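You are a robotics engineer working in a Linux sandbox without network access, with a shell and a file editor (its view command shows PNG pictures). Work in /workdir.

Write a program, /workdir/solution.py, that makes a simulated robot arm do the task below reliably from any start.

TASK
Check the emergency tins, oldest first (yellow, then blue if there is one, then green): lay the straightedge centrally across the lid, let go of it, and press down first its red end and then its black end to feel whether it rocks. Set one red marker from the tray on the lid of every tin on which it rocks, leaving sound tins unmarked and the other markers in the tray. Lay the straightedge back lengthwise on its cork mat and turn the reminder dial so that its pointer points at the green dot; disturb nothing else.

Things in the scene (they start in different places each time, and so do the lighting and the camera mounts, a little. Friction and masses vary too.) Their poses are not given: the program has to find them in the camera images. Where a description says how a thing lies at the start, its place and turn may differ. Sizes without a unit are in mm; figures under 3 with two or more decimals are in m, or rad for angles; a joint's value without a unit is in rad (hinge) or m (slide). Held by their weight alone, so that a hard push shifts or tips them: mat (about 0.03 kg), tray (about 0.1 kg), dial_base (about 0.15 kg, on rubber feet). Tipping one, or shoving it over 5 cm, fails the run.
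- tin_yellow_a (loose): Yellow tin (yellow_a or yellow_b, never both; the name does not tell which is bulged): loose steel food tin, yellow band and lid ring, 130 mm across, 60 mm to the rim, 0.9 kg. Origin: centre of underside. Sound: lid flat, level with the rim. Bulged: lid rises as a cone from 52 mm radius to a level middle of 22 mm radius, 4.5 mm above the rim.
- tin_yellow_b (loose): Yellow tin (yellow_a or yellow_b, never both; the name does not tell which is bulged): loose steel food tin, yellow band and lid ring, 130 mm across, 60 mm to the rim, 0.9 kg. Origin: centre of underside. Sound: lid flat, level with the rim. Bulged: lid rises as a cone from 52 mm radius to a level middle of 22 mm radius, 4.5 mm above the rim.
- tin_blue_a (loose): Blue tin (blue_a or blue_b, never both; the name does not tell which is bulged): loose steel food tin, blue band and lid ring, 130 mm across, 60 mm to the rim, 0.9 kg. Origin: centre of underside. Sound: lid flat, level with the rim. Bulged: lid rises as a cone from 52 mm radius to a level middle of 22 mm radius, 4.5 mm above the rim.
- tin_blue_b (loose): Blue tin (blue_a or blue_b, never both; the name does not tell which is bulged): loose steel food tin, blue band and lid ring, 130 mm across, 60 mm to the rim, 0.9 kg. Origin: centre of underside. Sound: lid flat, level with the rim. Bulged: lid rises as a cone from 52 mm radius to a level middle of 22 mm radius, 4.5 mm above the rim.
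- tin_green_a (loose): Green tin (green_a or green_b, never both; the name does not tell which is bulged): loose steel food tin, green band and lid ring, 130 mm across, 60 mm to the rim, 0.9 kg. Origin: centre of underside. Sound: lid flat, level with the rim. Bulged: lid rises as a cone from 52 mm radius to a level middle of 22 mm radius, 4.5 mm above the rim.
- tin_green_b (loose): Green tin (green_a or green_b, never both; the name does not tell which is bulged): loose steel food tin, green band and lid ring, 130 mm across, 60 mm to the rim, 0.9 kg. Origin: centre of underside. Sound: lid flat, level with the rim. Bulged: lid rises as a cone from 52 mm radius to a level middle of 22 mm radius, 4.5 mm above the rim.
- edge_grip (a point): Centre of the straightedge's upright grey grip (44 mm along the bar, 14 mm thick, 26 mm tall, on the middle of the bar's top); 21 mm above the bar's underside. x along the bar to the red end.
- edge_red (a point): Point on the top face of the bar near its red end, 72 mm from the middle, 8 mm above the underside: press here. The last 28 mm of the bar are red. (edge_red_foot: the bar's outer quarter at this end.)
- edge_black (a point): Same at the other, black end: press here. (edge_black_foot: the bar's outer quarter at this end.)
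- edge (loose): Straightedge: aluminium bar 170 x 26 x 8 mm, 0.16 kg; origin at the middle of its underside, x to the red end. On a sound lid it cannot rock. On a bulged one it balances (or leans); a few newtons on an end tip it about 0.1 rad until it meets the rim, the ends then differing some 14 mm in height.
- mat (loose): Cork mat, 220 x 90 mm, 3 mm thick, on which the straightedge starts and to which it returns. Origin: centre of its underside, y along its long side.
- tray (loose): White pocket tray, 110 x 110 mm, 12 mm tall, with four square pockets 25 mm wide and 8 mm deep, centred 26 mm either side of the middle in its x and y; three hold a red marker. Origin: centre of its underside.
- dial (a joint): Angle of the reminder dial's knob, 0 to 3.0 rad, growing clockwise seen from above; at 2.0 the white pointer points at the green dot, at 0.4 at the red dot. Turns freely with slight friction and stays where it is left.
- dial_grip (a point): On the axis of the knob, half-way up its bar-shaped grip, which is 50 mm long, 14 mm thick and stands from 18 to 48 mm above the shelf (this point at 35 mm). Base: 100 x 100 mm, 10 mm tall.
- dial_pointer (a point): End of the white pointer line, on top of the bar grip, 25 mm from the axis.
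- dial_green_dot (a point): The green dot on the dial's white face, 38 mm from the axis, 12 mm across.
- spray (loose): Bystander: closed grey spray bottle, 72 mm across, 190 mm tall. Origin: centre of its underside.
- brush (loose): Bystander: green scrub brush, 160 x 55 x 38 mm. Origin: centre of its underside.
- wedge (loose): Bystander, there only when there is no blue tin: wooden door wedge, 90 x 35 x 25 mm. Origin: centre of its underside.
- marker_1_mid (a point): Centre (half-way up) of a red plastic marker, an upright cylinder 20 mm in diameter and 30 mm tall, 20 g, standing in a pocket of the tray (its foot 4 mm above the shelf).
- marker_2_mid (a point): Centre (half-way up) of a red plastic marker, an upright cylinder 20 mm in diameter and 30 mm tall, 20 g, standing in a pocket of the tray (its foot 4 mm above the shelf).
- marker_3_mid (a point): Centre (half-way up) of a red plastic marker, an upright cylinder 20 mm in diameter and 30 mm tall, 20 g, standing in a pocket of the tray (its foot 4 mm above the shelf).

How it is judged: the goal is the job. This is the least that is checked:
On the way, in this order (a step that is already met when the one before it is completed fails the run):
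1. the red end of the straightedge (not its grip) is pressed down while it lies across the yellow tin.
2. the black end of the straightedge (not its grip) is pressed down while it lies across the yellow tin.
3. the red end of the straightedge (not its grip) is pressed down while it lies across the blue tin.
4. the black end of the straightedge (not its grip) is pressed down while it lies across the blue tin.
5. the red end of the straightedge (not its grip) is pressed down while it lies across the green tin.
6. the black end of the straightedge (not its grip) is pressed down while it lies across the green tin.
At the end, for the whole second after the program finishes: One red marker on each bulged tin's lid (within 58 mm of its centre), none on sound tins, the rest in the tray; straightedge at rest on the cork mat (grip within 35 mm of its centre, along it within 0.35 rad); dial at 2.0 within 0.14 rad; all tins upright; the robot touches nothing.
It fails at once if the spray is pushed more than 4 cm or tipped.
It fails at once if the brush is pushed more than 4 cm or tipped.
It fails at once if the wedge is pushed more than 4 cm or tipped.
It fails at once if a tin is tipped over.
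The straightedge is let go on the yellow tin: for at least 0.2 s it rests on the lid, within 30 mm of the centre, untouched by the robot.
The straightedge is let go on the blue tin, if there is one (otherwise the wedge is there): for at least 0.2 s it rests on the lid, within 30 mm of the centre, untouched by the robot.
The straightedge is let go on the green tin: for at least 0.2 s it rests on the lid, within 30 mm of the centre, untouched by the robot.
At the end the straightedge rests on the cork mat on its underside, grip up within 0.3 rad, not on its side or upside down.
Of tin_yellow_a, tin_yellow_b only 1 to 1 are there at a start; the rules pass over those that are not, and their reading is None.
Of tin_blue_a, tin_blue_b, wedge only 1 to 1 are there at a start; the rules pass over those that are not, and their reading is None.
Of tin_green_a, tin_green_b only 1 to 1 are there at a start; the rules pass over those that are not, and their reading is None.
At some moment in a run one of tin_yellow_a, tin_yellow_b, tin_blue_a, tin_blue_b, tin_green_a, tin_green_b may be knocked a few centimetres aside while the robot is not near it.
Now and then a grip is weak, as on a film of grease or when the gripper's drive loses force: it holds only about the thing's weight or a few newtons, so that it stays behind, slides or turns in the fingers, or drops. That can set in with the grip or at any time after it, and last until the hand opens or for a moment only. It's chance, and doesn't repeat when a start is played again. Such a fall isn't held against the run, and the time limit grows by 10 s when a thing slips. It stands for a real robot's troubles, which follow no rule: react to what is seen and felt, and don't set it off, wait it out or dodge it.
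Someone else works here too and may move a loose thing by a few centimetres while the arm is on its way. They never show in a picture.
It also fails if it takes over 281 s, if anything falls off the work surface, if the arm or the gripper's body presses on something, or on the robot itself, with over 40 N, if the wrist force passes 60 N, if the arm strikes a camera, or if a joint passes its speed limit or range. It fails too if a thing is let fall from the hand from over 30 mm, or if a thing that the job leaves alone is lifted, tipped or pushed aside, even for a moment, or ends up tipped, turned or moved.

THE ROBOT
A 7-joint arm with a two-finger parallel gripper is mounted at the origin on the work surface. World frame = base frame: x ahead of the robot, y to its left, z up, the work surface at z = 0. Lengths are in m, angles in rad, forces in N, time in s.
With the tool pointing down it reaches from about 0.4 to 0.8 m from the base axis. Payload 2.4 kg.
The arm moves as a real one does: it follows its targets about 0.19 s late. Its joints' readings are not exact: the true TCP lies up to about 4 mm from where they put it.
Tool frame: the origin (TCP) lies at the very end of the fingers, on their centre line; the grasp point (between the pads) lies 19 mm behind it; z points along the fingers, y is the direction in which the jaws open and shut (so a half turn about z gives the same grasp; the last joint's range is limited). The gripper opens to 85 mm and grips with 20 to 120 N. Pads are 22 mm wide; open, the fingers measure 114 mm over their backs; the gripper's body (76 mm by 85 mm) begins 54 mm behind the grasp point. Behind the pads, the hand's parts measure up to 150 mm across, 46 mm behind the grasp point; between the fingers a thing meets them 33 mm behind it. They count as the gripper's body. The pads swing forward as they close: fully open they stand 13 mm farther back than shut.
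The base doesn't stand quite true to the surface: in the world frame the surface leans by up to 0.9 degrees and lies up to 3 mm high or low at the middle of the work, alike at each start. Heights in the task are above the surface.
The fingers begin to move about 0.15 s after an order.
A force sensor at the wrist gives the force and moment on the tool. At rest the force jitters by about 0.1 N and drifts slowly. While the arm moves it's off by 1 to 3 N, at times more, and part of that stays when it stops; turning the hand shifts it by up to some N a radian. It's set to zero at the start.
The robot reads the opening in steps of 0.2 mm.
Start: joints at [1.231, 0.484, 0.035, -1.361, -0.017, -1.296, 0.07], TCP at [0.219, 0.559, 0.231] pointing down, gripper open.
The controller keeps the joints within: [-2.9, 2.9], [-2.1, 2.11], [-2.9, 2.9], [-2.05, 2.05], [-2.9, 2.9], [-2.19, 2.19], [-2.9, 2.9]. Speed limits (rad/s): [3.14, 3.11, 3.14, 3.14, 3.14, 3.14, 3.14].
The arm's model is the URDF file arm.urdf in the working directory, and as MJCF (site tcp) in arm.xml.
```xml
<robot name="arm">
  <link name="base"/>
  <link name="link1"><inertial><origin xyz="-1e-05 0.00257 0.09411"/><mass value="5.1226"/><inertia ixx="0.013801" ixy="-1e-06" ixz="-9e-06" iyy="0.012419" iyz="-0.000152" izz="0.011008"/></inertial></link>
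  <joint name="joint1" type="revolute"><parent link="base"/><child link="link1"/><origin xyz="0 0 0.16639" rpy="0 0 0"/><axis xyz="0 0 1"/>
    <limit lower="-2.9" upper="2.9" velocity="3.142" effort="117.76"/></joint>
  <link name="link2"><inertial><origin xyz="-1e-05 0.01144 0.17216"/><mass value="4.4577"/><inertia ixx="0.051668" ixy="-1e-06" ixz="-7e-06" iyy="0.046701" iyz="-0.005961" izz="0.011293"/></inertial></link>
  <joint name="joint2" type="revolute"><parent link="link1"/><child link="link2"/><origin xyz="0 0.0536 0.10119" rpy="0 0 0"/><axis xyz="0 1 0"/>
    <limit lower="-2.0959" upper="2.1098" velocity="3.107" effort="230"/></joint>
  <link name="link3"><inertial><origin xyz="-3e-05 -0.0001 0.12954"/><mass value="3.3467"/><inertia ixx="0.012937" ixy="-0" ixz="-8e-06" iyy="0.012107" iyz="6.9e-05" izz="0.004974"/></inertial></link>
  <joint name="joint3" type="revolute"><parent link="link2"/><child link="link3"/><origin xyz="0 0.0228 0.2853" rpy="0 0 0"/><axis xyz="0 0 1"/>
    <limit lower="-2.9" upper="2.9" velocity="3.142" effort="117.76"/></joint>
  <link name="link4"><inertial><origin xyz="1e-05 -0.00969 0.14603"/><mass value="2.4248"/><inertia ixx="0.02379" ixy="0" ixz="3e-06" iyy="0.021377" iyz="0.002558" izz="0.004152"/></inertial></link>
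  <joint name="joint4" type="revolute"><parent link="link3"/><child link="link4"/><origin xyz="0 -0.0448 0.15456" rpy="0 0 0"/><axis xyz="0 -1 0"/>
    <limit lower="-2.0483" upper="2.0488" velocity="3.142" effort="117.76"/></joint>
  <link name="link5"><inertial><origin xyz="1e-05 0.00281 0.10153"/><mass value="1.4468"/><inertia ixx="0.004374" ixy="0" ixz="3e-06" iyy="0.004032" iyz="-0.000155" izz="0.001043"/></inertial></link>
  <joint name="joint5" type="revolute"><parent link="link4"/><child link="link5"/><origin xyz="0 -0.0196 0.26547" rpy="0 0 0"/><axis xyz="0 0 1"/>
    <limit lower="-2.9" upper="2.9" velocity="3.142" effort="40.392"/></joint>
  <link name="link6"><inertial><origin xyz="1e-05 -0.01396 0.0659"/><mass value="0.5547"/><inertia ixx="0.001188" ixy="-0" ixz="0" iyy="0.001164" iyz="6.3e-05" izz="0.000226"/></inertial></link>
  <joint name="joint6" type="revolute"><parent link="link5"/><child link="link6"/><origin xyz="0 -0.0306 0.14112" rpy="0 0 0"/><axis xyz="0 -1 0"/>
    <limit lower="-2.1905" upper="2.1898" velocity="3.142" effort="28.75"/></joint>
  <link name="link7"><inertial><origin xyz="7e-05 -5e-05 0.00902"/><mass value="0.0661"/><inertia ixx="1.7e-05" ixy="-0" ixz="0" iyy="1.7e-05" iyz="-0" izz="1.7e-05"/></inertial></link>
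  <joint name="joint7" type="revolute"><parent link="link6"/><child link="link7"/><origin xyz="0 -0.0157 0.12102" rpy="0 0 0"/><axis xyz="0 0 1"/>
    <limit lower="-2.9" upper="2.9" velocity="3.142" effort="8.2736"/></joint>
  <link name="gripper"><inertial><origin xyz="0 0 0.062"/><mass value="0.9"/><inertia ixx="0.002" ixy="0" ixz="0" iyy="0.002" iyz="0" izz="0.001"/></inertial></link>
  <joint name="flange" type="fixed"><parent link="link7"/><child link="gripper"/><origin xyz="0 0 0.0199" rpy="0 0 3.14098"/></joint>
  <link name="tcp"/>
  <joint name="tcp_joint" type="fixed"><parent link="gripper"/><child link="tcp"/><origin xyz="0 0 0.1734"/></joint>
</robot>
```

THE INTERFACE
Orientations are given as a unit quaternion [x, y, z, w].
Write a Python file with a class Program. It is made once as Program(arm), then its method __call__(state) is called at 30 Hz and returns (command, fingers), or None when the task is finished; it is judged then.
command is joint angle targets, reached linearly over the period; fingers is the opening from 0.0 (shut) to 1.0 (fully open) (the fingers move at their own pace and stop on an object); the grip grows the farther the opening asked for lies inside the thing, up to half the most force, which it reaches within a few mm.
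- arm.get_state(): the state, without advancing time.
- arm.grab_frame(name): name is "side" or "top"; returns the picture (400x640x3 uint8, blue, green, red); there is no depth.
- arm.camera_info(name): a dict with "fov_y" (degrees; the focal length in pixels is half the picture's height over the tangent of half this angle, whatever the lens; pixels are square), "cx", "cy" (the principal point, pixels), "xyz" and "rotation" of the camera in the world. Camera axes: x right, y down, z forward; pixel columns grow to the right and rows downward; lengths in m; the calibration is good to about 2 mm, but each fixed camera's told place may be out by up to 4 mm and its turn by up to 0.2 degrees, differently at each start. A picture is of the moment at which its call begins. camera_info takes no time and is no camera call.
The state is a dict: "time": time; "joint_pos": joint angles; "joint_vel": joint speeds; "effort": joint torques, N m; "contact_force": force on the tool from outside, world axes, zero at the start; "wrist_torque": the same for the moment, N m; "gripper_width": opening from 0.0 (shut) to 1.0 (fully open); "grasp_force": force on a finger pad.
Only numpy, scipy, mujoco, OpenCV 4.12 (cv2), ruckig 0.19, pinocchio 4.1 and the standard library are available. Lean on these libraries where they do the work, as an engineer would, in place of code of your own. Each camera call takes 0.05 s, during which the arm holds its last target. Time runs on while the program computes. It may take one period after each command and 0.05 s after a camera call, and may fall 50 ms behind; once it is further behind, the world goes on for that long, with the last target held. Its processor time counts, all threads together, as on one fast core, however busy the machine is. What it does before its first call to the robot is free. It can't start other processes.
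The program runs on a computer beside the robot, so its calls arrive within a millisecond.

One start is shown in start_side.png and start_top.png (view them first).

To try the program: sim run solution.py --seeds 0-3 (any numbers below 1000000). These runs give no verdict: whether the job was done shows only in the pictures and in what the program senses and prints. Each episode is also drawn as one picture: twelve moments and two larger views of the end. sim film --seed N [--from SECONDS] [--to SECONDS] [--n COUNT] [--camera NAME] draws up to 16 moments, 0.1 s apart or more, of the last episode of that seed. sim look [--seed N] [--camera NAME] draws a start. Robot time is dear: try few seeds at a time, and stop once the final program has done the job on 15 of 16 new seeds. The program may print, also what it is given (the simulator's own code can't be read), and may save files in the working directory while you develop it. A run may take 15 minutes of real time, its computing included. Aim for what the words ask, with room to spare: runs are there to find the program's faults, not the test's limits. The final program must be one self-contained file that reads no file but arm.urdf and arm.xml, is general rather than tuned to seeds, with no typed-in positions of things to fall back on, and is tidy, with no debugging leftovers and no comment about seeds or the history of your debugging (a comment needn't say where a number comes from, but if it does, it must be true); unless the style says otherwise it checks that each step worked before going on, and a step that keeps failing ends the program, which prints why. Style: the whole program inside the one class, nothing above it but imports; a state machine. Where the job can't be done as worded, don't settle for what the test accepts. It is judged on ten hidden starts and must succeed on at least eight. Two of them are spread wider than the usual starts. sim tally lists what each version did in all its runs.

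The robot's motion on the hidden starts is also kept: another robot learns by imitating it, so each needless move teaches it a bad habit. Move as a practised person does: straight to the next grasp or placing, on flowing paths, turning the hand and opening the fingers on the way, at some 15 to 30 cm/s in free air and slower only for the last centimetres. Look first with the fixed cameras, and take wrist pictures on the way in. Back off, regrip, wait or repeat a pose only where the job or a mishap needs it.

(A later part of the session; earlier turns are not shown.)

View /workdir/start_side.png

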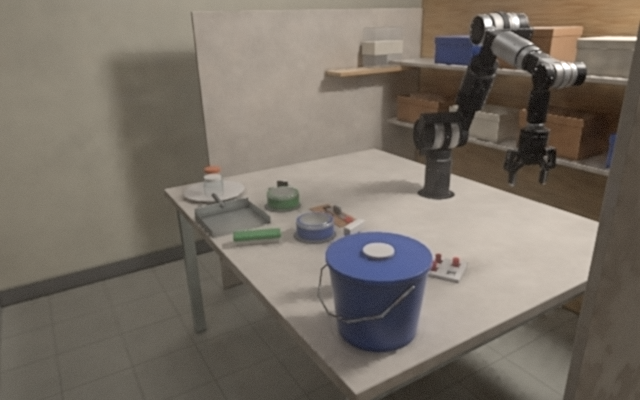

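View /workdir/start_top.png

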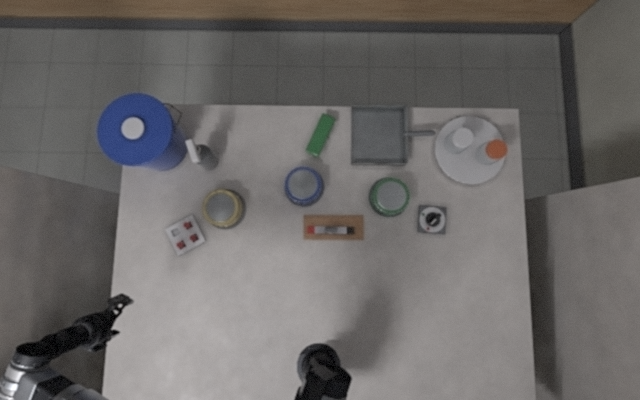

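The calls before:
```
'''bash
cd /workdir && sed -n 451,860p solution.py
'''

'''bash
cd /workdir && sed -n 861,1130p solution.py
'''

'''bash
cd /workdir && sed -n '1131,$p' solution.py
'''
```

```text
        while len(widths) < 3 or np.ptp(widths) > 0.0005:
            widths.append(self.width())
            yield
        if abs(self.width() + 0.002 - width) > tolerance:
            self.opening = before
            yield from self.pause(0.3)
            raise self.Mishap(f"the fingers closed to {1000 * widths[-1]:.0f} mm, not {1000 * width:.0f} mm")
        self.held_width = self.width()
        self.last_grip = SimpleNamespace(pose=self.goal.copy(), width=width, tolerance=tolerance,
                                         force=self.state["grasp_force"])
        self.tare()

    def grip_edge(self, width, tolerance=0.004):
        yield from self.grip(width, tolerance)
        self.edge_on, self.red_side, self.pinch = "hand", self.where["edge"][2] - self.goal[3], None

    def release(self):
        self.opening, self.held_width = self.width() + 0.018, None
        for _ in range(45):
            if self.width() > self.opening - 0.011:
                return
            yield
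        raise self.Mishap("the fingers do not open")

    def release_edge(self, support):
        self.edge_on, self.edge_lie = support, self.lie(self.height_of(support))
        self.shapes["edge"] = self.edge_shape(self.edge_lie)
        self.where["edge"] = np.array([*self.goal[:2], self.goal[3] + self.red_side])
        yield from self.release()

    def lower(self, height, wary=False):
        """Bring the open fingers down round a thing, slowly for the last centimetres. When wary, as with
        a fallen thing, go slowly all the way and settle for the height at which the fingertips touch."""
        if wary:
            yield from self.move(height=min(height + 0.04, self.goal[2]), speed=self.NEAR_SPEED, overlap=0.2)
            yield from self.move(height=height, speed=0.025, until_touch=True)
        else:
            yield from self.move(height=min(height + 0.028, self.goal[2]), overlap=0.24)
            yield from self.move(height=height, speed=self.NEAR_SPEED)

    def set_down(self, support, highest, lowest):
        """Lower the held thing until it is felt to rest, as expected with the fingertips between these heights."""
        yield from self.move(height=highest + 0.028, overlap=0.24)
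        yield from self.move(height=highest + 0.005, speed=self.NEAR_SPEED, overlap=0.48)
        yield from self.confirm(support)
        if (yield from self.follow(0.12, until_touch=True)):
            return
        _, stopped = yield from self.feel_down(lowest - 0.009)
        # A weak grip slides down the thing instead of stopping; the thing rests if its support is there.
        if not stopped and self.last_seen[support] < self.state["time"] - 5:
            raise self.Mishap("nothing was felt below the hand")

    def confirm(self, support):
        """A last look, from above or else from the side, that what is to bear the thing is still there."""
        moved = yield from self.glance(support)
        if support in self.side_sees and self.last_seen[support] < self.state["time"] - 0.3:
            self.snap(self.side)
            if self.moved_in_side_view(support):
                self.side_sees.discard(support)
                self.doubtful.add(support)
        if support in self.doubtful or (moved and self.apart(self.where[support], self.goal) > 0.015):
            self.brake()
            raise self.Mishap(f"moved at the last moment: {support}")

    def feel_down(self, floor):
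        """Creep down to a firm stop, but no lower than `floor`, and stay pressed on it.
        Returns rows of (height, force) from the way down, and whether there was a stop."""
        trace = []
        self.add_stroke(np.r_[self.goal[:2], floor, self.goal[3:]], self.TOUCH_SPEED)
        while self.push() < 3.5 and self.tcp[2] > floor + 0.001:
            trace.append([self.tcp[2], *self.forces[-1]])
            self.check_hold()
            yield
        self.halt(sink=0.0003)
        return np.reshape(trace, (-1, 4)), self.push() >= 3.5

    def press(self, end):
        """Press one end (1: red, -1: black) with the shut fingers; returns how much it resisted rocking.

        A bar that rocks meets the fingertips some 4 mm above its firm stop and, as it tips, pushes
        them up and drags them outward by about a newton each. A bar on a sound lid gives neither.
        """
        edge = self.where["edge"]
        outward = end * self.heading(edge[2])
        spot, top = edge[:2] + self.PRESS_ARM * outward, self.LID + self.BAR
        if self.apart(self.goal, edge) < 0.01:
            self.add_stroke(np.r_[spot, top + 0.017, self.goal[3:]], self.SPEED)
            while self.time_left() > 0.1:
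                if self.apart(self.pose, edge) > 0.045:
                    self.opening = 0.0
                yield from self.guarded_tick()
        else:
            yield from self.travel(lambda: [*spot, self.nearest_yaw(spot, edge[2])], opening=0.0)
            yield from self.move(height=top + 0.017, overlap=0.12)
        trace, stopped = yield from self.feel_down(top - 0.009)
        yield from self.pause(0.25)
        above, resistance = trace[:, 0] - self.tcp[2], trace[:, 1:] @ [*outward, 1]
        rocking, free = (above > 0.0008) & (above < 0.0033), (above > 0.0058) & (above < 0.0115)
        if not stopped or abs(self.tcp[2] - top) > 0.007 or free.sum() < 4:
            raise self.Mishap("the straightedge does not lie as it should")
        self.height_error += 0.5 * (self.tcp[2] - top)
        self.goal[2] -= 0.5 * (self.tcp[2] - top)
        return resistance[rocking].mean() - resistance[free].mean()

    # -------------------------------------------------------------- making room

    def tin_discs(self, but=None):
        return [(*self.where[tin][:2], 0.066) for tin in self.tins if tin != but]

    def spray_discs(self):
        return [(*self.where["spray"][:2], 0.04)]

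    def marker_discs(self):
        return [(*marker[:2], 0.01) for marker in self.stock]

    def low_discs(self):
        return [(*pocket[:2], 0.035) for pocket in self.pockets] + [(*self.where["dial"][:2], 0.062)]

    def gap(self, discs, pose, obstacles):
        """The narrowest gap between discs at a pose and obstacle discs. An obstacle right at the pose
        is the thing to be handled and does not count."""
        others = np.reshape([disc for disc in obstacles if self.apart(disc, pose) > 0.005], (-1, 3))
        gaps = cdist(self.placed(discs, pose)[:, :2], others[:, :2]) - discs[:, 2:] - others[:, 2]
        return gaps.min(initial=np.inf)

    def edge_is_hemmed_in(self):
        """Whether a tin leaves no room for the fingers at the grip of the fallen straightedge."""
        lie = self.edge_lie
        fingers = np.array([(along, -0.012 * lie.side, 0.022) for along in (-0.04, 0.04)]) if lie.side else self.FINGERS
        return (lie.base < 0.015 and self.apart(self.where["edge"], self.where["mat"]) > 0.02
                and self.gap(fingers, self.where["edge"], self.tin_discs()) < 0)

    def righting_pose(self):
        """The nearest pose on free table in which the hand can lie almost flat, pitched to either side."""
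        obstacles = self.tin_discs() + self.low_discs()
        landing = np.array([(0.02, across, 0.035) for across in (-0.06, 0, 0.06)])
        pitch = self.RIGHTING_PITCH * self.edge_lie.side * -np.sin(self.red_side)

        def cost(pose):
            self.kinematics(self.solve(pose, rounds=12))
            balls = np.array([(*end, radius) for ends, radius in self.capsules() for end in np.linspace(*ends, 3)])
            low = balls[balls[:, 2] - balls[:, 3] < self.LID + 0.015]
            gaps = (self.gap(low[:, [0, 1, 3]], np.zeros(3), obstacles), self.gap(landing, pose[[0, 1, 3]], obstacles),
                    self.gap(balls[:, [0, 1, 3]], np.zeros(3), self.spray_discs()) - 0.08)
            strained = np.any(np.abs(self.data.qpos) > self.model.jnt_range[:, 1] - 0.05)
            return (self.apart(pose, self.goal) + 0.05 * abs(pose[3] - self.goal[3])
                    + 100 * max(0, 0.012 - min(gaps)) + 100 * strained)

        return min((np.r_[reach * self.heading(bearing), 0.025, bearing + turn, pitch] for reach, bearing, turn in
                    itertools.product((0.44, 0.5), np.linspace(-1.2, 1.2, 17), (-np.pi / 2, np.pi / 2))), key=cost)

    def twist(self, xy, yaw):
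        return abs(yaw - np.arctan2(xy[1], xy[0]))

    def nearest_yaw(self, xy, yaw, then=0.0):
        """Of the yaws that give the same grasp, the nearest that leaves the wrist room to turn by `then`."""
        yaws = self.goal[3] + self.wrap(yaw - self.goal[3], np.pi) + np.pi * np.array([0, -1, 1])
        return next(y for y in yaws if max(self.twist(xy, y), self.twist(xy, y + then)) < self.MAX_TWIST)

    def dial_turn(self):
        return self.wrap(self.green_dot - self.pointer)

    def dial_yaw(self):
        return self.nearest_yaw(self.where["dial"], self.pointer, self.dial_turn())

    def roomiest(self, options, yaw, *needs):
        """The option (x, y, yaw) that keeps the wanted gaps with the least turning from `yaw`.
        Each need is (discs that go with the hand, obstacle discs, wanted gap)."""
        def cost(option):
            crowding = sum(max(0, gap - self.gap(discs, option, obstacles)) for discs, obstacles, gap in needs)
            overtwisted = self.twist(option, option[2]) > self.MAX_TWIST - 0.15
            return abs(option[2] - yaw) + 200 * crowding + 100 * overtwisted

        return min(options, key=cost)

    def detour(self, start, end):
        """The point to pass through if the straight way runs too close to the spray, else None."""
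        spray, way = self.where["spray"][:2], np.subtract(end[:2], start[:2])
        along = (spray - start[:2]) @ way / (way @ way + 1e-9)
        away = start[:2] + along * way - spray
        berth = min(0.15, self.apart(start, spray), self.apart(end, spray))
        if 0 < along < 1 and np.hypot(*away) < berth - 0.005:
            return spray + away * (berth + 0.02) / np.hypot(*away)
        return None

    def cruise_height(self, end):
        """High enough to pass over the tins and over any marker that stands on one along the way."""
        way = np.linspace(self.goal[:2], end[:2], 20)
        over_marker = any(cdist(way, [self.where[tin][:2]]).min() < 0.1 for tin in self.marked)
        return self.CRUISE + over_marker * (0.02 if self.held_width else 0.005)

    # -------------------------------------------------------------------- moving

    def kinematics(self, joints):
        self.data.qpos[:] = joints
        mujoco.mj_kinematics(self.model, self.data)
        return self.data.site_xpos[0].copy(), self.data.site_xmat[0].reshape(3, 3).copy()

    def capsules(self, with_edge=False):
        """The robot's outline as (two ends, radius), for the joint angles last given to `kinematics`."""
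        for body, start, end, radius in self.ARM_CAPSULES + (self.EDGE_CAPSULE,) * with_edge:
            link = self.data.body(body)
            yield np.array([start, end]) @ link.xmat.reshape(3, 3).T + link.xpos, radius

    def solve(self, pose, rounds=2):
        """Joint angles for a pose of the hand, which leans inward where the elbow could fold no farther."""
        target = pose[:3] + [0, 0, self.surface(pose) + self.height_error]
        attitude = Rotation.from_euler("xyz", [np.pi, pose[4], pose[3]])
        span = np.linalg.norm(target - attitude.apply([0, 0, self.HAND_LENGTH]) - [0, 0, self.SHOULDER])
        lean = 0.003 * np.logaddexp(0, (self.MIN_SPAN - span) / 0.003) * 1.15 / self.HAND_LENGTH
        attitude = Rotation.from_rotvec(lean * np.array([-pose[1], pose[0], 0]) / np.hypot(*pose[:2])) * attitude
        joints, jacobian = self.joints.copy(), np.zeros((7, 7))
        jacobian[6, 2] = 1                  # the third joint stays put, which keeps the elbow up
        for _ in range(rounds):
            position, axes = self.kinematics(joints)
            mujoco.mj_comPos(self.model, self.data)
            mujoco.mj_jacSite(self.model, self.data, jacobian[:3], jacobian[3:6], 0)
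            error = np.r_[target - position, (attitude * Rotation.from_matrix(axes.T)).as_rotvec(), 0]
            change = np.linalg.solve(jacobian, error)
            joints += change / max(1, np.abs(change).max() / 0.4)
        return joints

    def add_stroke(self, target, speed):
        """Start a smooth straight stroke from the present goal. Strokes that overlap in time add up,
        which rounds the corners of the path."""
        change = target - self.goal
        length = max(np.linalg.norm(change[:3]), self.METRES_PER_RADIAN * np.hypot(change[3], 2 * change[4]))
        if length > 1e-5:
            wish, profile = ruckig.InputParameter(1), ruckig.Trajectory(1)
            wish.current_position, wish.target_position = [0.0], [length]
            wish.max_velocity, wish.max_acceleration, wish.max_jerk = [speed], [self.ACCELERATION], [self.JERK]
            ruckig.Ruckig(1).calculate(wish, profile)
            self.strokes.append(SimpleNamespace(direction=change / length, profile=profile, time=0.0))
            self.goal = np.array(target)

    def advance(self):
        """Joint targets for this period."""
        for stroke in self.strokes:
            stroke.time += self.PERIOD + self.lead
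        self.lead = 0.0
        self.strokes = [s for s in self.strokes if s.time < s.profile.duration]
        self.pose = self.goal - self.way_left()
        self.joints = np.clip(self.solve(self.pose), *(self.model.jnt_range + [0.01, -0.01]).T)
        return self.joints.copy()

    def way_left(self):
        return sum(s.direction * (s.profile.at_time(s.profile.duration)[0][0] - s.profile.at_time(s.time)[0][0])
                   for s in self.strokes)

    def time_left(self):
        return max((s.profile.duration - s.time for s in self.strokes), default=0.0)

    def halt(self, sink=0.0):
        """Stop where the hand really is, which is some way behind its orders."""
        self.strokes = []
        self.goal = np.r_[self.tcp - [0, 0, sink], self.pose[3:]]

    def tare(self):
        """Take the present force as the normal one."""
        self.forces.extend([self.forces[-1]] * self.forces.maxlen)

    def push(self):
        """How much the upward force has just risen."""
        return self.forces[-1][2] - np.median([force[2] for force in self.forces])

    def brake(self):
        """Come smoothly to rest in free air."""
        for stroke in self.strokes:
            wish = ruckig.InputParameter(1)
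            wish.control_interface = ruckig.ControlInterface.Velocity
            now = stroke.profile.at_time(stroke.time)
            wish.current_position, wish.current_velocity, wish.current_acceleration = now
            wish.max_acceleration, wish.max_jerk = [2 * self.ACCELERATION], [4 * self.JERK]
            ruckig.Ruckig(1).calculate(wish, stroke.profile)
            stroke.time = 0.0
        self.goal = self.pose + self.way_left()

    def check_hold(self):
        if self.held_width and self.width() < self.opening + 0.003:
            self.held_width = None
            if self.edge_on == "hand":
                self.edge_on, self.where["edge"] = "table", np.r_[self.tcp[:2], self.pose[3] + self.red_side]
            self.brake()
            raise self.Mishap("the thing slipped out of the fingers")
        if (self.held_width and self.state["grasp_force"] < 0.3 * self.last_grip.force
                and np.linalg.norm(self.tcp - self.last_grip.pose[:3]) < 0.005 and self.goal[2] > self.tcp[2] + 0.01):
            self.halt()
            raise self.WeakGrip("the grip gave way")

    def guarded_tick(self):
        self.check_hold()
        sizes = np.linalg.norm(self.forces, axis=1)
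        if sizes[-1] - np.median(sizes) > 9 and sizes[-1] > sizes[-4:].min() + 4:
            self.halt(sink=-0.005)
            raise self.Mishap("the hand met something")
        yield

    def pause(self, seconds):
        for _ in range(round(seconds / self.PERIOD)):
            yield

    def move(self, xy=None, height=None, yaw=None, pitch=None, speed=SPEED, overlap=0.0, until_touch=False):
        """Make a stroke, handing over to the next one `overlap` seconds before its end."""
        target = self.goal.copy()
        for index, value in ((slice(2), xy), (2, height), (3, yaw), (4, pitch)):
            if value is not None:
                target[index] = value
        self.add_stroke(target, speed)
        yield from self.follow(overlap, until_touch)

    def follow(self, overlap, until_touch=False):
        """Let the latest stroke run until `overlap` seconds before its end. Returns whether a touch ended it."""
        latest = self.strokes[-1:]
        while any(stroke.profile.duration - stroke.time > overlap for stroke in latest):
            if until_touch and self.push() > 4.5:
                self.halt(sink=-0.002)
                return True
            yield from self.guarded_tick()
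        return False

    def travel(self, aim, watch=None, opening=None, pitch=0.0):
        """Rise and cross to above aim() = (x, y, yaw), following the watched thing if it is moved."""
        target = aim()
        height = self.cruise_height(target)
        if self.goal[2] < height:
            yield from self.move(height=height, overlap=0.3 if self.marked else 0.42)
        if opening is not None:
            self.opening = opening
        via = self.detour(self.goal, target)
        if via is not None:
            yield from self.move(via, height, (self.goal[3] + target[2]) / 2, overlap=0.5)
        self.add_stroke(np.array([*target[:2], height, target[2], pitch]), self.SPEED)
        while self.time_left() > 0.56:
            until = max(0.56, self.time_left() - self.LOOK_EVERY)
            while self.time_left() > until:
                yield from self.guarded_tick()
            if (yield from self.glance(watch)):
                target = aim()
                self.add_stroke(np.array([*target[:2], height, target[2], pitch]), 0.6 * self.SPEED)
        while self.time_left() > 0.42:
            yield from self.guarded_tick()
        if watch in self.doubtful:
            raise self.Mishap(f"lost sight of: {watch}")

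    def glance(self, watch):
        """Take a picture in passing, with the orders leading so as to bridge the camera's pause.
        Returns whether anything has been moved."""
        self.lead = self.CAMERA_TIME / 2
        yield from self.guarded_tick()
        self.snap(self.top)
        moved = [self.track(name) for name in {*self.tins, watch} - {"markers", None}]
        if watch == "markers":
            moved.append(self.track_markers())
        self.lead = self.CAMERA_TIME / 2
        yield
        return any(moved)

    def step_aside(self, place, radius):
        """Rise and move the least that shows the top camera this place and, if it can, the other things."""
        rim = self.heading(np.arange(8) * np.pi / 4)
        areas = [(place, radius)] * 5 + [(self.where[name], 0.05) for name in self.tins + ["mat", "dial"]]
        areas += [(marker, 0.03) for marker in self.stock]
        points = np.vstack([middle[:2] + size * np.vstack([rim, rim / 2]) for middle, size in areas])
        cols, rows = self.project(self.top, np.c_[points, np.full(len(points), self.LID / 2)]).astype(int).T
        height, best = self.CRUISE + 0.04, (np.inf, self.goal[:2])
        for distance, direction in itertools.product((0.06, 0.12, 0.18, 0.25, 0.33, 0.42), rim):
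            xy = self.goal[:2] + distance * direction
            if (0.4 < np.hypot(*xy) < 0.74 and self.apart(xy, self.where["spray"]) > 0.16
                    and self.detour(self.goal, xy) is None and self.twist(xy, self.goal[3]) < self.MAX_TWIST):
                mask = self.sight_mask(self.top, self.solve(np.r_[xy, height, self.goal[3], 0], rounds=6))
                best = min(best, (distance + 0.02 * np.sum(mask[rows, cols] == 0), xy), key=lambda pair: pair[0])
        yield from self.move(height=height, overlap=0.4)
        yield from self.move(pitch=0.0, overlap=0.5)
        yield from self.move(best[1])
        yield from self.pause(0.2)

    # ------------------------------------------------------------------ geometry

    def surface(self, xy):
        """Height of the work surface in the world frame."""
        return self.SURFACE[0] + np.asarray(xy)[..., :2] @ self.SURFACE[1:]

    @staticmethod
    def heading(yaw):
        return np.stack([np.cos(yaw), np.sin(yaw)], -1)

    @staticmethod
    def wrap(angle, period=2 * np.pi):
        return (angle + period / 2) % period - period / 2

    @staticmethod
    def apart(a, b):
        return float(np.hypot(a[0] - b[0], a[1] - b[1]))

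    @staticmethod
    def box(x0, x1, half_width, z0, z1):
        return np.array(list(itertools.product((x0, x1), (-half_width, half_width), (z0, z1))))

    def cylinder(self, radius, z0, z1):
        rim = radius * self.heading(np.linspace(0, 2 * np.pi, 32, endpoint=False))
        return np.vstack([np.c_[rim, np.full(len(rim), z)] for z in (z0, z1)])

    def placed(self, points, pose, base=0.0):
        """World points of a shape at pose (x, y, yaw), standing `base` above the surface."""
        c, s = self.heading(pose[2])
        return points @ [[c, s, 0], [-s, c, 0], [0, 0, 1]] + [*pose[:2], self.surface(pose) + base]

    @staticmethod
    def lie(base, pitch=0.0, side=0):
        """How the straightedge lies: the height of its middle, the dip of its red end, and 0 if it is
```

```text
        upright, else 1 or -1 for having fallen over to its right or its left."""
        return SimpleNamespace(base=base, pitch=pitch, side=side)

    def edge_shape(self, lie):
        def solid(*sizes):
            points = self.box(*sizes)
            if lie.side:
                points = Rotation.from_euler("x", 1.8 * lie.side).apply(points) + [0, 0.016 * lie.side, 0.0145]
            return Rotation.from_euler("y", lie.pitch).apply(points)

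        red_end, black_end = solid(0.057, 0.085, 0.013, 0, 0.008), solid(-0.085, -0.057, 0.013, 0, 0.008)
        bar, grip = solid(-0.057, 0.057, 0.013, 0, 0.008), solid(-0.022, 0.022, 0.007, 0.008, 0.034)
        return {"red": [(red_end, 1)], "light": [(bar, 0.4), (red_end, -0.7), (black_end, -1), (grip, -0.4)]}

    def lay_of(self, pose, guess):
        """Of the ways in which the straightedge can rest on the things under a pose, the nearest to a guess."""
        pitches, along = np.meshgrid(np.linspace(-1.1, 1.1, 45), np.linspace(-0.085, 0.085, 69), indexing="ij")
        bar = pose[:2] + 0.012 * guess.side * self.heading(pose[2] + np.pi / 2)
        xy = bar + (along * np.cos(pitches))[..., None] * self.heading(pose[2])
        props = [(self.where[tin], 0.065, self.height_of(tin)) for tin in self.tins]
        props += [(self.where["dial"], 0.02, 0.048), (self.where["dial"], 0.055, 0.01)]
        props += [(marker, 0.016, 0.034) for marker in self.stock] + [(at, 0.033, 0.012) for at in self.pockets]
        ground = np.max([top * (np.linalg.norm(xy - at[:2], axis=2) < radius) for at, radius, top in props], 0)
        bases = (ground + along * np.sin(pitches)).max(1)
        stable = np.flatnonzero(bases == minimum_filter1d(bases, 5))
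        rests = [self.lie(bases[i], pitches[i, 0], guess.side) for i in stable]
        return min(rests, key=lambda rest: abs(rest.base - guess.base) + 0.06 * abs(rest.pitch - guess.pitch))

    def make_shapes(self):
        """How each thing looks: for each telltale colour, convex solids and their ink, painted in order."""
        box, cylinder = self.box, self.cylinder
        spray_head = box(-0.037, 0.037, 0.011, 0.182, 0.19)
        green_dot, red_dot = (cylinder(0.006, 0.011, 0.011) + [*0.038 * self.heading(a), 0] for a in (0.0, 1.6))
        shapes = {tin: {tin: [(cylinder(0.065, 0.012, 0.06), 1), (cylinder(0.052, 0.06, 0.06), 0)]}
                  for tin in self.TINS}
        shapes.update(
            mat={"cork": [(box(-0.11, 0.11, 0.045, 0, 0.003), 1), (box(-0.08, 0.08, 0.02, 0, 0.003), 0.6)]},
            edge=self.edge_shape(self.lie(0)),
            marker={"red": [(cylinder(0.01, 0, 0.03), 1)]},
            fallen_marker={"red": [(cylinder(0.01, -0.015, 0.015)[:, ::-1] + [0, 0, 0.01], 1)]},
            dial={"light": [(box(-0.05, 0.05, 0.05, 0, 0.01) @ Rotation.from_euler("z", -2.0).as_matrix(), -0.5),
                            (cylinder(0.046, 0.011, 0.011), 0.2), (cylinder(0.025, 0.011, 0.02), -1)],
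                  "green_red": [(green_dot, 1), (red_dot, -1)]},
            knob={"light": [(cylinder(0.034, 0.011, 0.011), 0.01), (cylinder(0.025, 0.011, 0.018), -1),
                            (box(-0.025, 0.025, 0.007, 0.018, 0.048), -1),
                            (box(0.002, 0.025, 0.002, 0.048, 0.049), 0.3)]},
            spray={"light": [(cylinder(0.036, 0, 0.12), -1), (spray_head, 0.8)], "streak": [(spray_head, 1)]})
        return shapes

    # -------------------------------------------------------------------- seeing

    def make_camera(self, name):
        info = self.arm.camera_info(name)
        return SimpleNamespace(
            name=name, xyz=np.array(info["xyz"]), axes=Rotation.from_quat(info["rotation"]).as_matrix(),
            focal=self.PICTURE[0] / 2 / np.tan(np.radians(info["fov_y"]) / 2),
            centre=np.array([info["cx"], info["cy"]]),
            unblocked=np.ones(self.PICTURE, np.uint8), image=None, visible=None, colours={})

    @staticmethod
    def project(cam, points):
        local = (points - cam.xyz) @ cam.axes
        return (local[..., :2] / local[..., 2:] * cam.focal + cam.centre).astype(np.float32)

    @staticmethod
    def unproject(cam, pixel, z):
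        """The pose (x, y, 0) at which a pixel's ray meets the height z."""
        ray = cam.axes @ [*(pixel - cam.centre) / cam.focal, 1]
        return np.r_[(cam.xyz + ray * (z - cam.xyz[2]) / ray[2])[:2], 0]

    def sample(self, cam, xy, height):
        """Colours seen at a two-dimensional array of places, `height` above the surface."""
        pixels = self.project(cam, np.dstack([xy, self.surface(xy) + height]))
        return cv2.remap(cam.image, pixels, None, cv2.INTER_CUBIC)

    def snap(self, cam, frames=1):
        """Take a picture, scaled so that the bare table is (1, 1, 1)."""
        cam.visible = self.sight_mask(cam, self.state["joint_pos"])
        cam.image = sum(self.arm.grab_frame(cam.name).astype(np.float32) for _ in range(frames))
        table = self.sample(cam, np.dstack(np.mgrid[0.15:0.7:0.02, -0.55:0.25:0.02]), 0).reshape(-1, 3)
        lit = table[np.argsort(table.sum(1))[len(table) * 2 // 5:]]
        cam.image = cv2.transform(cam.image, np.diag(1 / np.median(lit, 0)))
        cam.colours = {}

    @staticmethod
    def blot(mask, pixels):
        """Clear the convex hull of some pixels in a mask."""
        return cv2.fillConvexPoly(mask, cv2.convexHull(pixels.reshape(-1, 2).round().astype(np.int32)), 0)

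    def sight_mask(self, cam, joints):
        """The pixels that neither the robot nor a tall bystander covers."""
        self.kinematics(joints)
        mask = cam.unblocked.copy()
        for ends, radius in self.capsules(self.edge_on == "hand"):
            sizes = cam.focal * radius / ((ends - cam.xyz) @ cam.axes[:, 2])
            outline = self.project(cam, ends) + sizes[:, None] * self.heading(np.arange(0, 6.28, 0.4))[:, None]
            self.blot(mask, outline)
        return mask

    def unhidden(self, cam, name, pose):
        """The pixels in which a thing may show: not those of a tin in front of it, nor, for the
        colourless spray, those that belong to the other things."""
        if cam is self.side:
            covers = [tin for tin in self.tins
                      if tin != name and self.apart(self.where[tin], cam.xyz) < self.apart(pose, cam.xyz) + 0.05]
        else:
            covers = self.tins + ["mat", "dial"] if name == "spray" else []
        mask = cam.visible.copy()
        for other in covers:
            solid, _ = next(iter(self.shapes[other].values()))[0]
            self.blot(mask, self.project(cam, self.placed(solid * [1.08, 1.08, 1], self.where[other])))
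        return mask

    @staticmethod
    def evidence(image, colour):
        """Strength of a colour in each pixel. Differences between channels are proof against glare."""
        b, g, r = cv2.split(image)
        if colour == "light":
            return g
        if colour == "streak":
            grey = cv2.min(cv2.min(r, g), b)
            tint = cv2.max(cv2.max(r, g), b) - grey
            return cv2.morphologyEx(grey, cv2.MORPH_TOPHAT, np.ones((11, 11))) * (tint < 0.12)
        if colour == "green_red":
            return g - r
        if colour == "yellow":
            strength = np.minimum(r, g) - b - 0.7 * np.maximum(r - g, 0)
        elif colour == "green":
            strength = g - np.maximum(r, (r + b) / 2)
        elif colour == "blue":
            strength = b - np.maximum(r, g)
        elif colour == "red":
            strength = r - g - np.maximum(1.3 * (g - b), 0.5 * (b - g))
        else:                               # cork
            strength = np.minimum(r - g, 1.4 * (g - b))
        return np.maximum(strength, 0)

    def stencils(self, cam, shape, pose, base, level, cell):
        """A shape as the camera sees it against the plane z = level: (colour, picture, weights)."""
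        def outline(solid):
            rays = self.placed(solid, pose, base) - cam.xyz
            return (cam.xyz[:2] + rays[:, :2] * (level - cam.xyz[2]) / rays[:, 2:] - pose[:2]) / cell

        rim = round(0.012 / cell)
        for colour, parts in shape.items():
            outlines = [(outline(solid), ink) for solid, ink in parts]
            half = int(max(np.abs(points).max() for points, _ in outlines)) + rim + 1
            fine = np.zeros((6 * half + 3, 6 * half + 3, 2), np.float32)
            for points, ink in outlines:
                corners = np.round((3 * (points + half) + 1) * 16).astype(np.int32)
                cv2.fillConvexPoly(fine, cv2.convexHull(corners), (ink, float(ink != 0)), cv2.LINE_8, 4)
            picture, weights = cv2.split(cv2.resize(fine, (2 * half + 1,) * 2, interpolation=cv2.INTER_AREA))
            weights = cv2.dilate(weights, cv2.getStructuringElement(cv2.MORPH_ELLIPSE, (2 * rim + 1,) * 2))
            blur = 0.0025 if colour in self.GREYS else 0.005
            yield colour, cv2.GaussianBlur(picture, (0, 0), blur / cell), weights / weights.sum()

    def correlate(self, cam, name, near, reach, turns, base, cell):
        """Correlation of a shape with the picture, and the share of it in view, for each [turn, y, x].

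        Hidden pixels do not count, but the less there is in view, the lower the score.
        """
        shape = self.shapes[name]
        level = self.surface(near) + base + np.mean([s[:, 2].mean() for parts in shape.values() for s, _ in parts])
        trials = [list(self.stencils(cam, shape, near + [0, 0, turn], base, level, cell)) for turn in turns]
        steps = round(reach / cell)
        half = steps + max(len(picture) for trial in trials for _, picture, _ in trial) // 2
        corners = np.float32([[0, 0], [2, 0], [2, 2], [0, 2]]) * half
        plane = np.c_[near[:2] + (corners - half) * cell, np.full(4, level)]
        warp = cv2.getPerspectiveTransform(self.project(cam, plane), corners)
        size = (2 * half + 1,) * 2
        visible = cv2.warpPerspective(self.unhidden(cam, name, near), warp, size).astype(np.float32)
        for colour in shape.keys() - cam.colours.keys():
            cam.colours[colour] = self.evidence(cam.image, colour)
            if colour == "green" and cam is self.top:       # keep the thin ring, lose the broad brush
                cam.colours[colour] = cv2.morphologyEx(np.minimum(cam.colours[colour], 0.16), cv2.MORPH_TOPHAT,
                                                       cv2.getStructuringElement(cv2.MORPH_ELLIPSE, (13, 13)))
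        found = {colour: cv2.warpPerspective(cam.colours[colour], warp, size) * visible for colour in shape}

        def slide(image, stencil):
            cut = half - steps - len(stencil) // 2
            return cv2.matchTemplate(image[cut:len(image) - cut, cut:len(image) - cut], stencil, cv2.TM_CCORR)

        def compare(colour, model, weights):
            seen = np.maximum(slide(visible, weights), 1e-3)
            image = found[colour]
            image_mean, model_mean = slide(image, weights) / seen, slide(visible, weights * model) / seen
            image_var = slide(image * image, weights) / seen - image_mean ** 2
            model_var = slide(visible, weights * model * model) / seen - model_mean ** 2
            shared = slide(image, weights * model) / seen - image_mean * model_mean
            faint = 0.05 if colour in self.GREYS else 0.012
            return shared * np.sqrt(seen / (np.abs(image_var) + faint ** 2) / (np.abs(model_var) + 0.002)), seen

        return np.mean([[compare(*layer) for layer in trial] for trial in trials], 1).swapaxes(0, 1)

    def match(self, cam, name, near, base=0.0):
        """The best fit of a thing close to the pose `near`, with its score and the share of it in view."""
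        reach, cell = 0.012, 0.002 if cam is self.top and name != "mat" else 0.004
        turns = [0.0] if name in self.TINS + ("marker",) else np.linspace(-0.2, 0.2, 5)
        scores, seen = self.correlate(cam, name, near, reach, turns, base, cell)
        k, row, col = np.unravel_index(np.argmax(scores), scores.shape)
        shift = np.array([self.peak(scores[k, row]), self.peak(scores[k, :, col])]) * cell - reach
        turn = np.interp(self.peak(scores.max((1, 2))), range(len(turns)), turns)
        return SimpleNamespace(pose=near + [*shift, turn], score=scores[k, row, col], seen=seen[k, row, col])

    @staticmethod
    def peak(values):
        """Index of the greatest value, refined between samples."""
        i = int(np.argmax(values))
        if i in (0, len(values) - 1):
            return i
        a, b, c = values[i - 1:i + 2]
        return i + 0.5 * (c - a) / (2 * b - a - c + 1e-9)

    def search(self, cam, name, near, reach, turn=0.0, base=0.0, tries=1):
        """The best fit of a thing within `reach` and `turn` of the pose `near`."""
        cell = 0.006
        turns = np.linspace(-turn, turn, 2 * int(np.ceil(turn / (0.13 if name == "edge" else 0.27))) + 1)
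        scores, _ = self.correlate(cam, name, near, reach, turns, base, cell)
        fits = []
        for _ in range(tries):
            k, row, col = np.unravel_index(np.argmax(scores), scores.shape)
            scores[:, max(row - 5, 0):row + 6, max(col - 5, 0):col + 6] = -1
            shift = (np.array([col, row]) - scores.shape[1] // 2) * cell
            fits.append(self.match(cam, name, near + [*shift, turns[k]], base))
        return max(fits, key=lambda fit: fit.score)

    def find(self, name, turn=0.0):
        """The best fit of a thing in the top picture, anywhere on the arc that the arm can reach."""
        sectors = [np.r_[0.62 * self.heading(bearing), 0] for bearing in (-0.68, 0.0, 0.68)]
        return max((self.search(self.top, name, middle, 0.28, turn) for middle in sectors),
                   key=lambda fit: fit.score)

    def calibrate_top(self):
        """Shift the top camera so that it sees the robot's round foot at the origin."""
        rays = self.heading(np.radians(np.arange(-70, 95, 3)))
        radii = self.FOOT_RADIUS + np.arange(-0.016, 0.016, 0.0005)
        grey = self.sample(self.top, rays[:, None] * radii[:, None], 0).mean(2)
        rise = np.gradient(cv2.GaussianBlur(grey, (15, 1), 3), axis=1)
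        outline = np.interp([self.peak(row) for row in rise], range(len(radii)), radii) - self.FOOT_RADIUS
        fit = least_squares(lambda shift: rays @ shift - outline, [0, 0], loss="soft_l1", f_scale=0.0005)
        if np.median(np.abs(fit.fun)) < 0.001:
            self.top.xyz[:2] -= fit.x

    def calibrate_side(self):
        """Mask what the bucket and the spray hide from the side camera, and line it up with the top one."""
        cam = self.side
        blue = (self.evidence(cam.image, "blue") > 0.06).astype(np.uint8)
        cv2.drawContours(blue, cv2.findContours(blue, cv2.RETR_EXTERNAL, cv2.CHAIN_APPROX_SIMPLE)[0], -1, 1, -1)
        bucket = cv2.morphologyEx(blue, cv2.MORPH_OPEN, cv2.getStructuringElement(cv2.MORPH_ELLIPSE, (49, 49)))
        spray = self.project(cam, self.placed(self.box(-0.042, 0.042, 0.025, 0, 0.19), self.where["spray"]))
        cam.unblocked = cv2.erode(self.blot(1 - bucket, spray), np.ones((7, 7)))
        cam.visible &= cam.unblocked
        fits = {tin: self.search(cam, tin, self.where[tin], 0.03) for tin in self.tins}
        clearest = max(fits, key=lambda tin: fits[tin].score)
        if fits[clearest].score > self.GOOD_FIT:
            found, expected = (self.project(cam, np.r_[pose[:2], self.LID / 2])
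                               for pose in (fits[clearest].pose, self.where[clearest]))
            cam.centre += found - expected
            self.side_sees = {tin for tin in fits if fits[tin].score > 0.5 and not self.moved_in_side_view(tin)}

    def find_bucket(self):
        """Roughly where the bucket stands, by far the largest blue thing; the spray is kept beside it."""
        blue = (self.evidence(self.top.image, "blue") > 0.1).astype(np.uint8)
        _, _, stats, centres = cv2.connectedComponentsWithStats(blue)
        return self.unproject(self.top, centres[1 + np.argmax(stats[1:, cv2.CC_STAT_AREA])], 0.2)

    # ------------------------------------------------------------- keeping track

    def accept(self, name, fit):
        if fit.score < self.GOOD_FIT:
```

```text
            raise self.Mishap(f"not found: {name}")
        self.where[name] = fit.pose

    def track(self, name):
        """Bring a thing's pose up to date if enough of it is in view. Returns whether it has moved."""
        enough, needed = self.TRACKING[name]

        def good(fit):
            return fit.seen > enough and fit.score > needed

        old, base = self.where[name], self.edge_lie.base if name == "edge" else 0.0
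        fit = there = self.match(self.top, name, old, base)
        if not good(fit) or self.apart(fit.pose, old) > 0.008:
            fit = self.search(self.top, name, old, 0.11, 0.0 if name in self.TINS else 0.5, base)
        if not good(fit):
            if there.seen > enough and there.score < 0.4 * np.sqrt(there.seen):
                self.doubtful.add(name)
            return False
        self.doubtful.discard(name)
        self.last_seen[name] = self.state["time"]
        moved = self.apart(fit.pose, old) + 0.04 * abs(fit.pose[2] - old[2]) > (0.004 if fit.seen > 0.9 else 0.008)
        if moved:
            self.where[name] = fit.pose
            if name == "dial":
                self.read_dial()
        return moved

    def moved_in_side_view(self, tin):
        there = self.match(self.side, tin, self.where[tin])
        best = self.search(self.side, tin, self.where[tin], 0.1)
        elsewhere = self.apart(best.pose, self.where[tin]) > 0.03 and best.score > max(0.55, there.score + 0.12)
        return elsewhere or (there.seen > 0.7 and there.score < 0.2)

    def in_stock(self, pose):
        return any(self.apart(pose, known) < 0.004 for known in self.stock)

    def in_view(self, pose, height):
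        """Whether the top camera has a clear sight of a marker-sized place."""
        col, row = self.project(self.top, np.r_[pose[:2], height]).astype(int)
        return self.top.visible[row - 8:row + 9, col - 8:col + 9].all()

    def track_markers(self):
        """Follow the markers in the tray. Returns whether they have moved."""
        loose = [marker.pose for marker in self.see_markers() if not marker.tin]
        if self.strays or all(self.in_stock(pose) for pose in loose):
            return False
        if len(loose) != len(self.stock) or cdist(loose, self.stock).min(1).max() > 0.09:
            self.doubtful.add("markers")
            return False
        self.doubtful.discard("markers")
        self.pockets += np.mean(loose, 0) - np.mean(self.stock, 0)
        self.stock = loose
        return True

    def take_stock(self):
        """With the arm at rest and out of the way, see afresh how everything lies."""
        self.snap(self.top, frames=2)
        self.doubtful.clear()
        for name in self.tins + ["mat", "dial"]:
            self.track(name)
        fit = self.match(self.top, "dial", self.where["dial"])
        if fit.seen > 0.9 and fit.score > 0.7:
            self.where["dial"] = fit.pose
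            self.read_dial()
        if self.edge_on != "hand":
            self.locate_edge()
        self.count_markers()

    def remember_background(self):
        """Keep the top picture with the straightedge painted out of it in the colour of the mat."""
        cork = self.placed(self.box(-0.104, 0.104, 0.039, 0, self.MAT), self.where["mat"])
        mat = self.blot(np.ones(self.PICTURE, np.uint8), self.project(self.top, cork)) == 0
        self.background = self.top.image.copy()
        self.background[mat] = np.median(self.background[mat], 0)

    def red_end_pixel(self, pose, lie):
        solid, _ = self.edge_shape(lie)["red"][0]
        return self.project(self.top, self.placed(solid.mean(0), pose, lie.base)).round().astype(int)

    def squareness(self, pose, lie):
        """Width over length of the red end in the top picture: near 1 upright, less on its side."""
        col, row = self.red_end_pixel(pose, lie)
        patch = cv2.getRectSubPix(self.top.colours["red"], (17, 17), (int(col), int(row)))
        spread = np.cov(np.mgrid[:17, :17][::-1].reshape(2, -1), bias=True,
                        aweights=np.maximum(patch - 0.3 * patch.max(), 1e-9).ravel())
        along = self.red_end_pixel(pose, lie) - self.red_end_pixel(pose + [0, 0, np.pi], lie)
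        across = along[::-1] * [1, -1]
        return np.sqrt((across @ spread @ across) / (along @ spread @ along))

    def novelty(self):
        """How much each pixel of the top picture differs from the background, broad shadows aside."""
        ratio = (self.top.image[..., 1] + 0.05) / (self.background[..., 1] + 0.05)
        shading = cv2.medianBlur(cv2.convertScaleAbs(ratio, alpha=128), 31) / np.float32(128)
        return np.minimum(np.abs(self.top.image - self.background * shading[..., None]).max(2), 0.2) * 2

    def locate_edge(self):
        """Find the straightedge and tell what it lies on."""
        lie = self.edge_lie
        fit = self.match(self.top, "edge", self.where["edge"], lie.base)
        if self.edge_on != "table" and fit.seen < 0.8:
            return
        if self.edge_on == "table" or fit.score < 0.7 * np.sqrt(fit.seen):
            fit, lie = self.find_fallen_edge()
        self.shapes["edge"] = self.edge_shape(lie)
        if fit.score < 0.43:
            raise self.Mishap("the straightedge is not to be seen")
        self.where["edge"], self.edge_lie, self.edge_on = fit.pose, lie, "table"
        if not lie.side and abs(lie.pitch) < 0.12:
            mat = self.where["mat"]
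            if self.apart(fit.pose, mat) < 0.025 and abs(self.wrap(fit.pose[2] - mat[2], np.pi)) < 0.22:
                self.edge_on, lie.base = "mat", self.MAT
            self.edge_on = next((t for t in self.tins if self.apart(fit.pose, self.where[t]) < 0.012), self.edge_on)

    def find_fallen_edge(self):
        """Try the ways in which the straightedge may have fallen: onto the table or a lid, aslant, on its side."""
        def suppose(lie):
            shape = self.edge_shape(lie)
            parts = shape["light"][:3] if lie.side else shape["light"]
            surroundings = (self.box(-0.115, 0.115, 0.02, 0, 0), 0.01)
            self.shapes["edge"] = {"red": shape["red"], "light": parts,
                                   "new": [surroundings] + [(solid, 1) for solid, _ in parts]}

        def settle(pose, lie):
            for _ in range(3):
                pixel = self.project(self.top, np.r_[pose[:2], lie.base])
                lie = self.lay_of(pose, lie)
                suppose(lie)
                near = self.unproject(self.top, pixel, lie.base) + [0, 0, pose[2]]
                fit = self.match(self.top, "edge", near, lie.base)
                pose = fit.pose
            ends = [self.placed(solid, pose, lie.base).mean(0) for solid, _ in self.shapes["edge"]["light"][1:3]]
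            if any(end[2] < 0.04 and self.lid_at(self.project(self.top, end)) for end in ends):
                fit.score -= 0.1            # that end would be hidden behind a tin
            return fit, lie

        def grip_shows(pose, lie):
            """How much the place of a fallen-over grip stands out from the strips on either side of it."""
            along, across = np.meshgrid(np.linspace(-0.05, 0.05, 21), lie.side * np.linspace(-0.012, 0.0, 4))
            points = np.dstack([along, across, 0.016 - along * np.sin(lie.pitch)])
            pixels = self.project(self.top, self.placed(points, pose, lie.base))
            strip = cv2.remap(self.top.image - self.background, pixels, None, cv2.INTER_LINEAR).mean(0)
            return min(np.linalg.norm(strip[7:14].mean(0) - flank.mean(0)) for flank in (strip[:4], strip[-4:]))

        self.top.colours["new"] = self.novelty()
        for marker in self.stock:           # not to be taken for the red end
            cv2.circle(self.top.colours["red"], self.project(self.top, np.r_[marker[:2], 0.02]).astype(int), 7, 0, -1)
        found = []
        for base, pitch in ((0, 0), (self.LID, 0), (0.045, 0.55), (0.045, -0.55)):
            suppose(self.lie(base, pitch))
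            rough = self.search(self.top, "edge", self.where["edge"], 0.2, np.pi, base, tries=2).pose
            fit, lie = settle(rough, self.lie(base, pitch))
            if self.squareness(fit.pose, lie) < 0.9:
                left = np.r_[0.012 * self.heading(rough[2] + np.pi / 2), 0]
                fit, lie = max((settle(rough - side * left, self.lie(base, pitch, side)) for side in (1, -1)),
                               key=lambda pair: grip_shows(pair[0].pose, pair[1]))
            found.append((fit, lie))
        del self.top.colours["red"]
        return max(found, key=lambda pair: pair[0].score - 0.15 * abs(pair[1].pitch))

    def count_markers(self):
        """Sort the markers into those on bulged tins, those in the tray and strays."""
        seen = self.see_markers()
        marked = {tin for tin in self.marked if not self.in_view(self.where[tin], self.LID)}
        marked -= {marker.tin for marker in seen}
        stock = [pose for pose in self.stock if not self.in_view(pose, 0.02)
                 and all(self.apart(pose, marker.pose) > 0.01 for marker in seen)]
        strays = []
        for marker in seen:
            if (self.bulged.get(marker.tin) and marker.tin not in marked
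                    and self.apart(marker.pose, self.where[marker.tin]) < 0.048):
                marked.add(marker.tin)
            else:
                strays.append(marker)
        strays.sort(key=lambda marker: min((self.apart(marker.pose, pose) for pose in self.stock), default=0))
        while strays and len(stock) < len(self.stock):
            stock.append(strays.pop(0).pose)
        count = len(marked) + len(stock) + len(strays) + bool(self.held_width and self.edge_on != "hand")
        if count != 3:
            raise self.Mishap(f"{count} markers are accounted for instead of 3")
        self.marked, self.stock, self.strays = marked, stock, strays
        for marker in strays:
            fits = [self.match(self.top, "fallen_marker", marker.pose + [0, 0, yaw], self.height_of(marker.tin) + 0.003)
                    for yaw in np.arange(0, np.pi, 0.35)]
            marker.pose = max(fits, key=lambda fit: fit.score).pose

    def read_dial(self):
        """Read the directions of the pointer and of the green dot from the top picture."""
        angles = np.radians(np.arange(360))

        def ring(radii, height):
            places = self.where["dial"][:2] + self.heading(angles) * np.array(radii)[:, None, None]
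            return gaussian_filter1d(self.sample(self.top, places, height).mean(0), 5, 0, mode="wrap")

        face = ring([0.035, 0.038, 0.041], 0.011)
        greenness = (face[:, 1] - face[:, 2]) / face.mean(1)
        dots = greenness - np.roll(greenness, -round(np.degrees(1.6)))
        line = ring([0.008, 0.011, 0.014], 0.048).mean(1)
        brightest, self.green_dot = np.radians([self.peak(line), self.peak(dots)])
        knob = self.match(self.top, "knob", np.r_[self.where["dial"][:2], brightest])
        self.pointer = (brightest + knob.pose[2]) / 2
        if self.dial_left_at is not None and abs(self.wrap(self.pointer - self.dial_left_at)) < 0.35:
            self.pointer = self.dial_left_at        # the jaws tell it more finely than the picture does

    def lid_at(self, pixel):
        """The tin whose lid shows at a pixel of the top picture, if any."""
        place = self.unproject(self.top, pixel, self.LID + self.BULGE)
        return next((tin for tin in self.tins if self.apart(place, self.where[tin]) < 0.064), None)

    def see_markers(self):
        """The markers in full view of the top camera, each with its pose and the tin that it is on, if any."""
        cam = self.top
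        red = cv2.GaussianBlur(self.evidence(cam.image, "red"), (0, 0), 1)
        peaks = (red == cv2.dilate(red, np.ones((7, 7)))) & (red > 0.09) & (cam.visible > 0)
        markers = []
        for pixel in np.argwhere(peaks)[:, ::-1]:
            tin = self.lid_at(pixel)
            base = self.LID + 0.003 if tin else 0.007
            near = self.unproject(cam, pixel, base + self.MARKER_LENGTH / 2)
            if self.apart(near, self.where["dial"]) < 0.045 or not 0.25 < np.hypot(*near[:2]) < 0.85:
                continue
            if self.edge_on != "hand" and self.apart(pixel, self.red_end_pixel(self.where["edge"], self.edge_lie)) < 6:
                continue
            fit = self.match(cam, "marker", near, base)
            enough = 0.58 if red[pixel[1], pixel[0]] > 0.125 else 0.75  # a faint red could also be wood
            if fit.seen > 0.9 and fit.score > enough and all(self.apart(fit.pose, m.pose) > 0.014 for m in markers):
                markers.append(SimpleNamespace(pose=fit.pose, tin=tin))
        return markers
```

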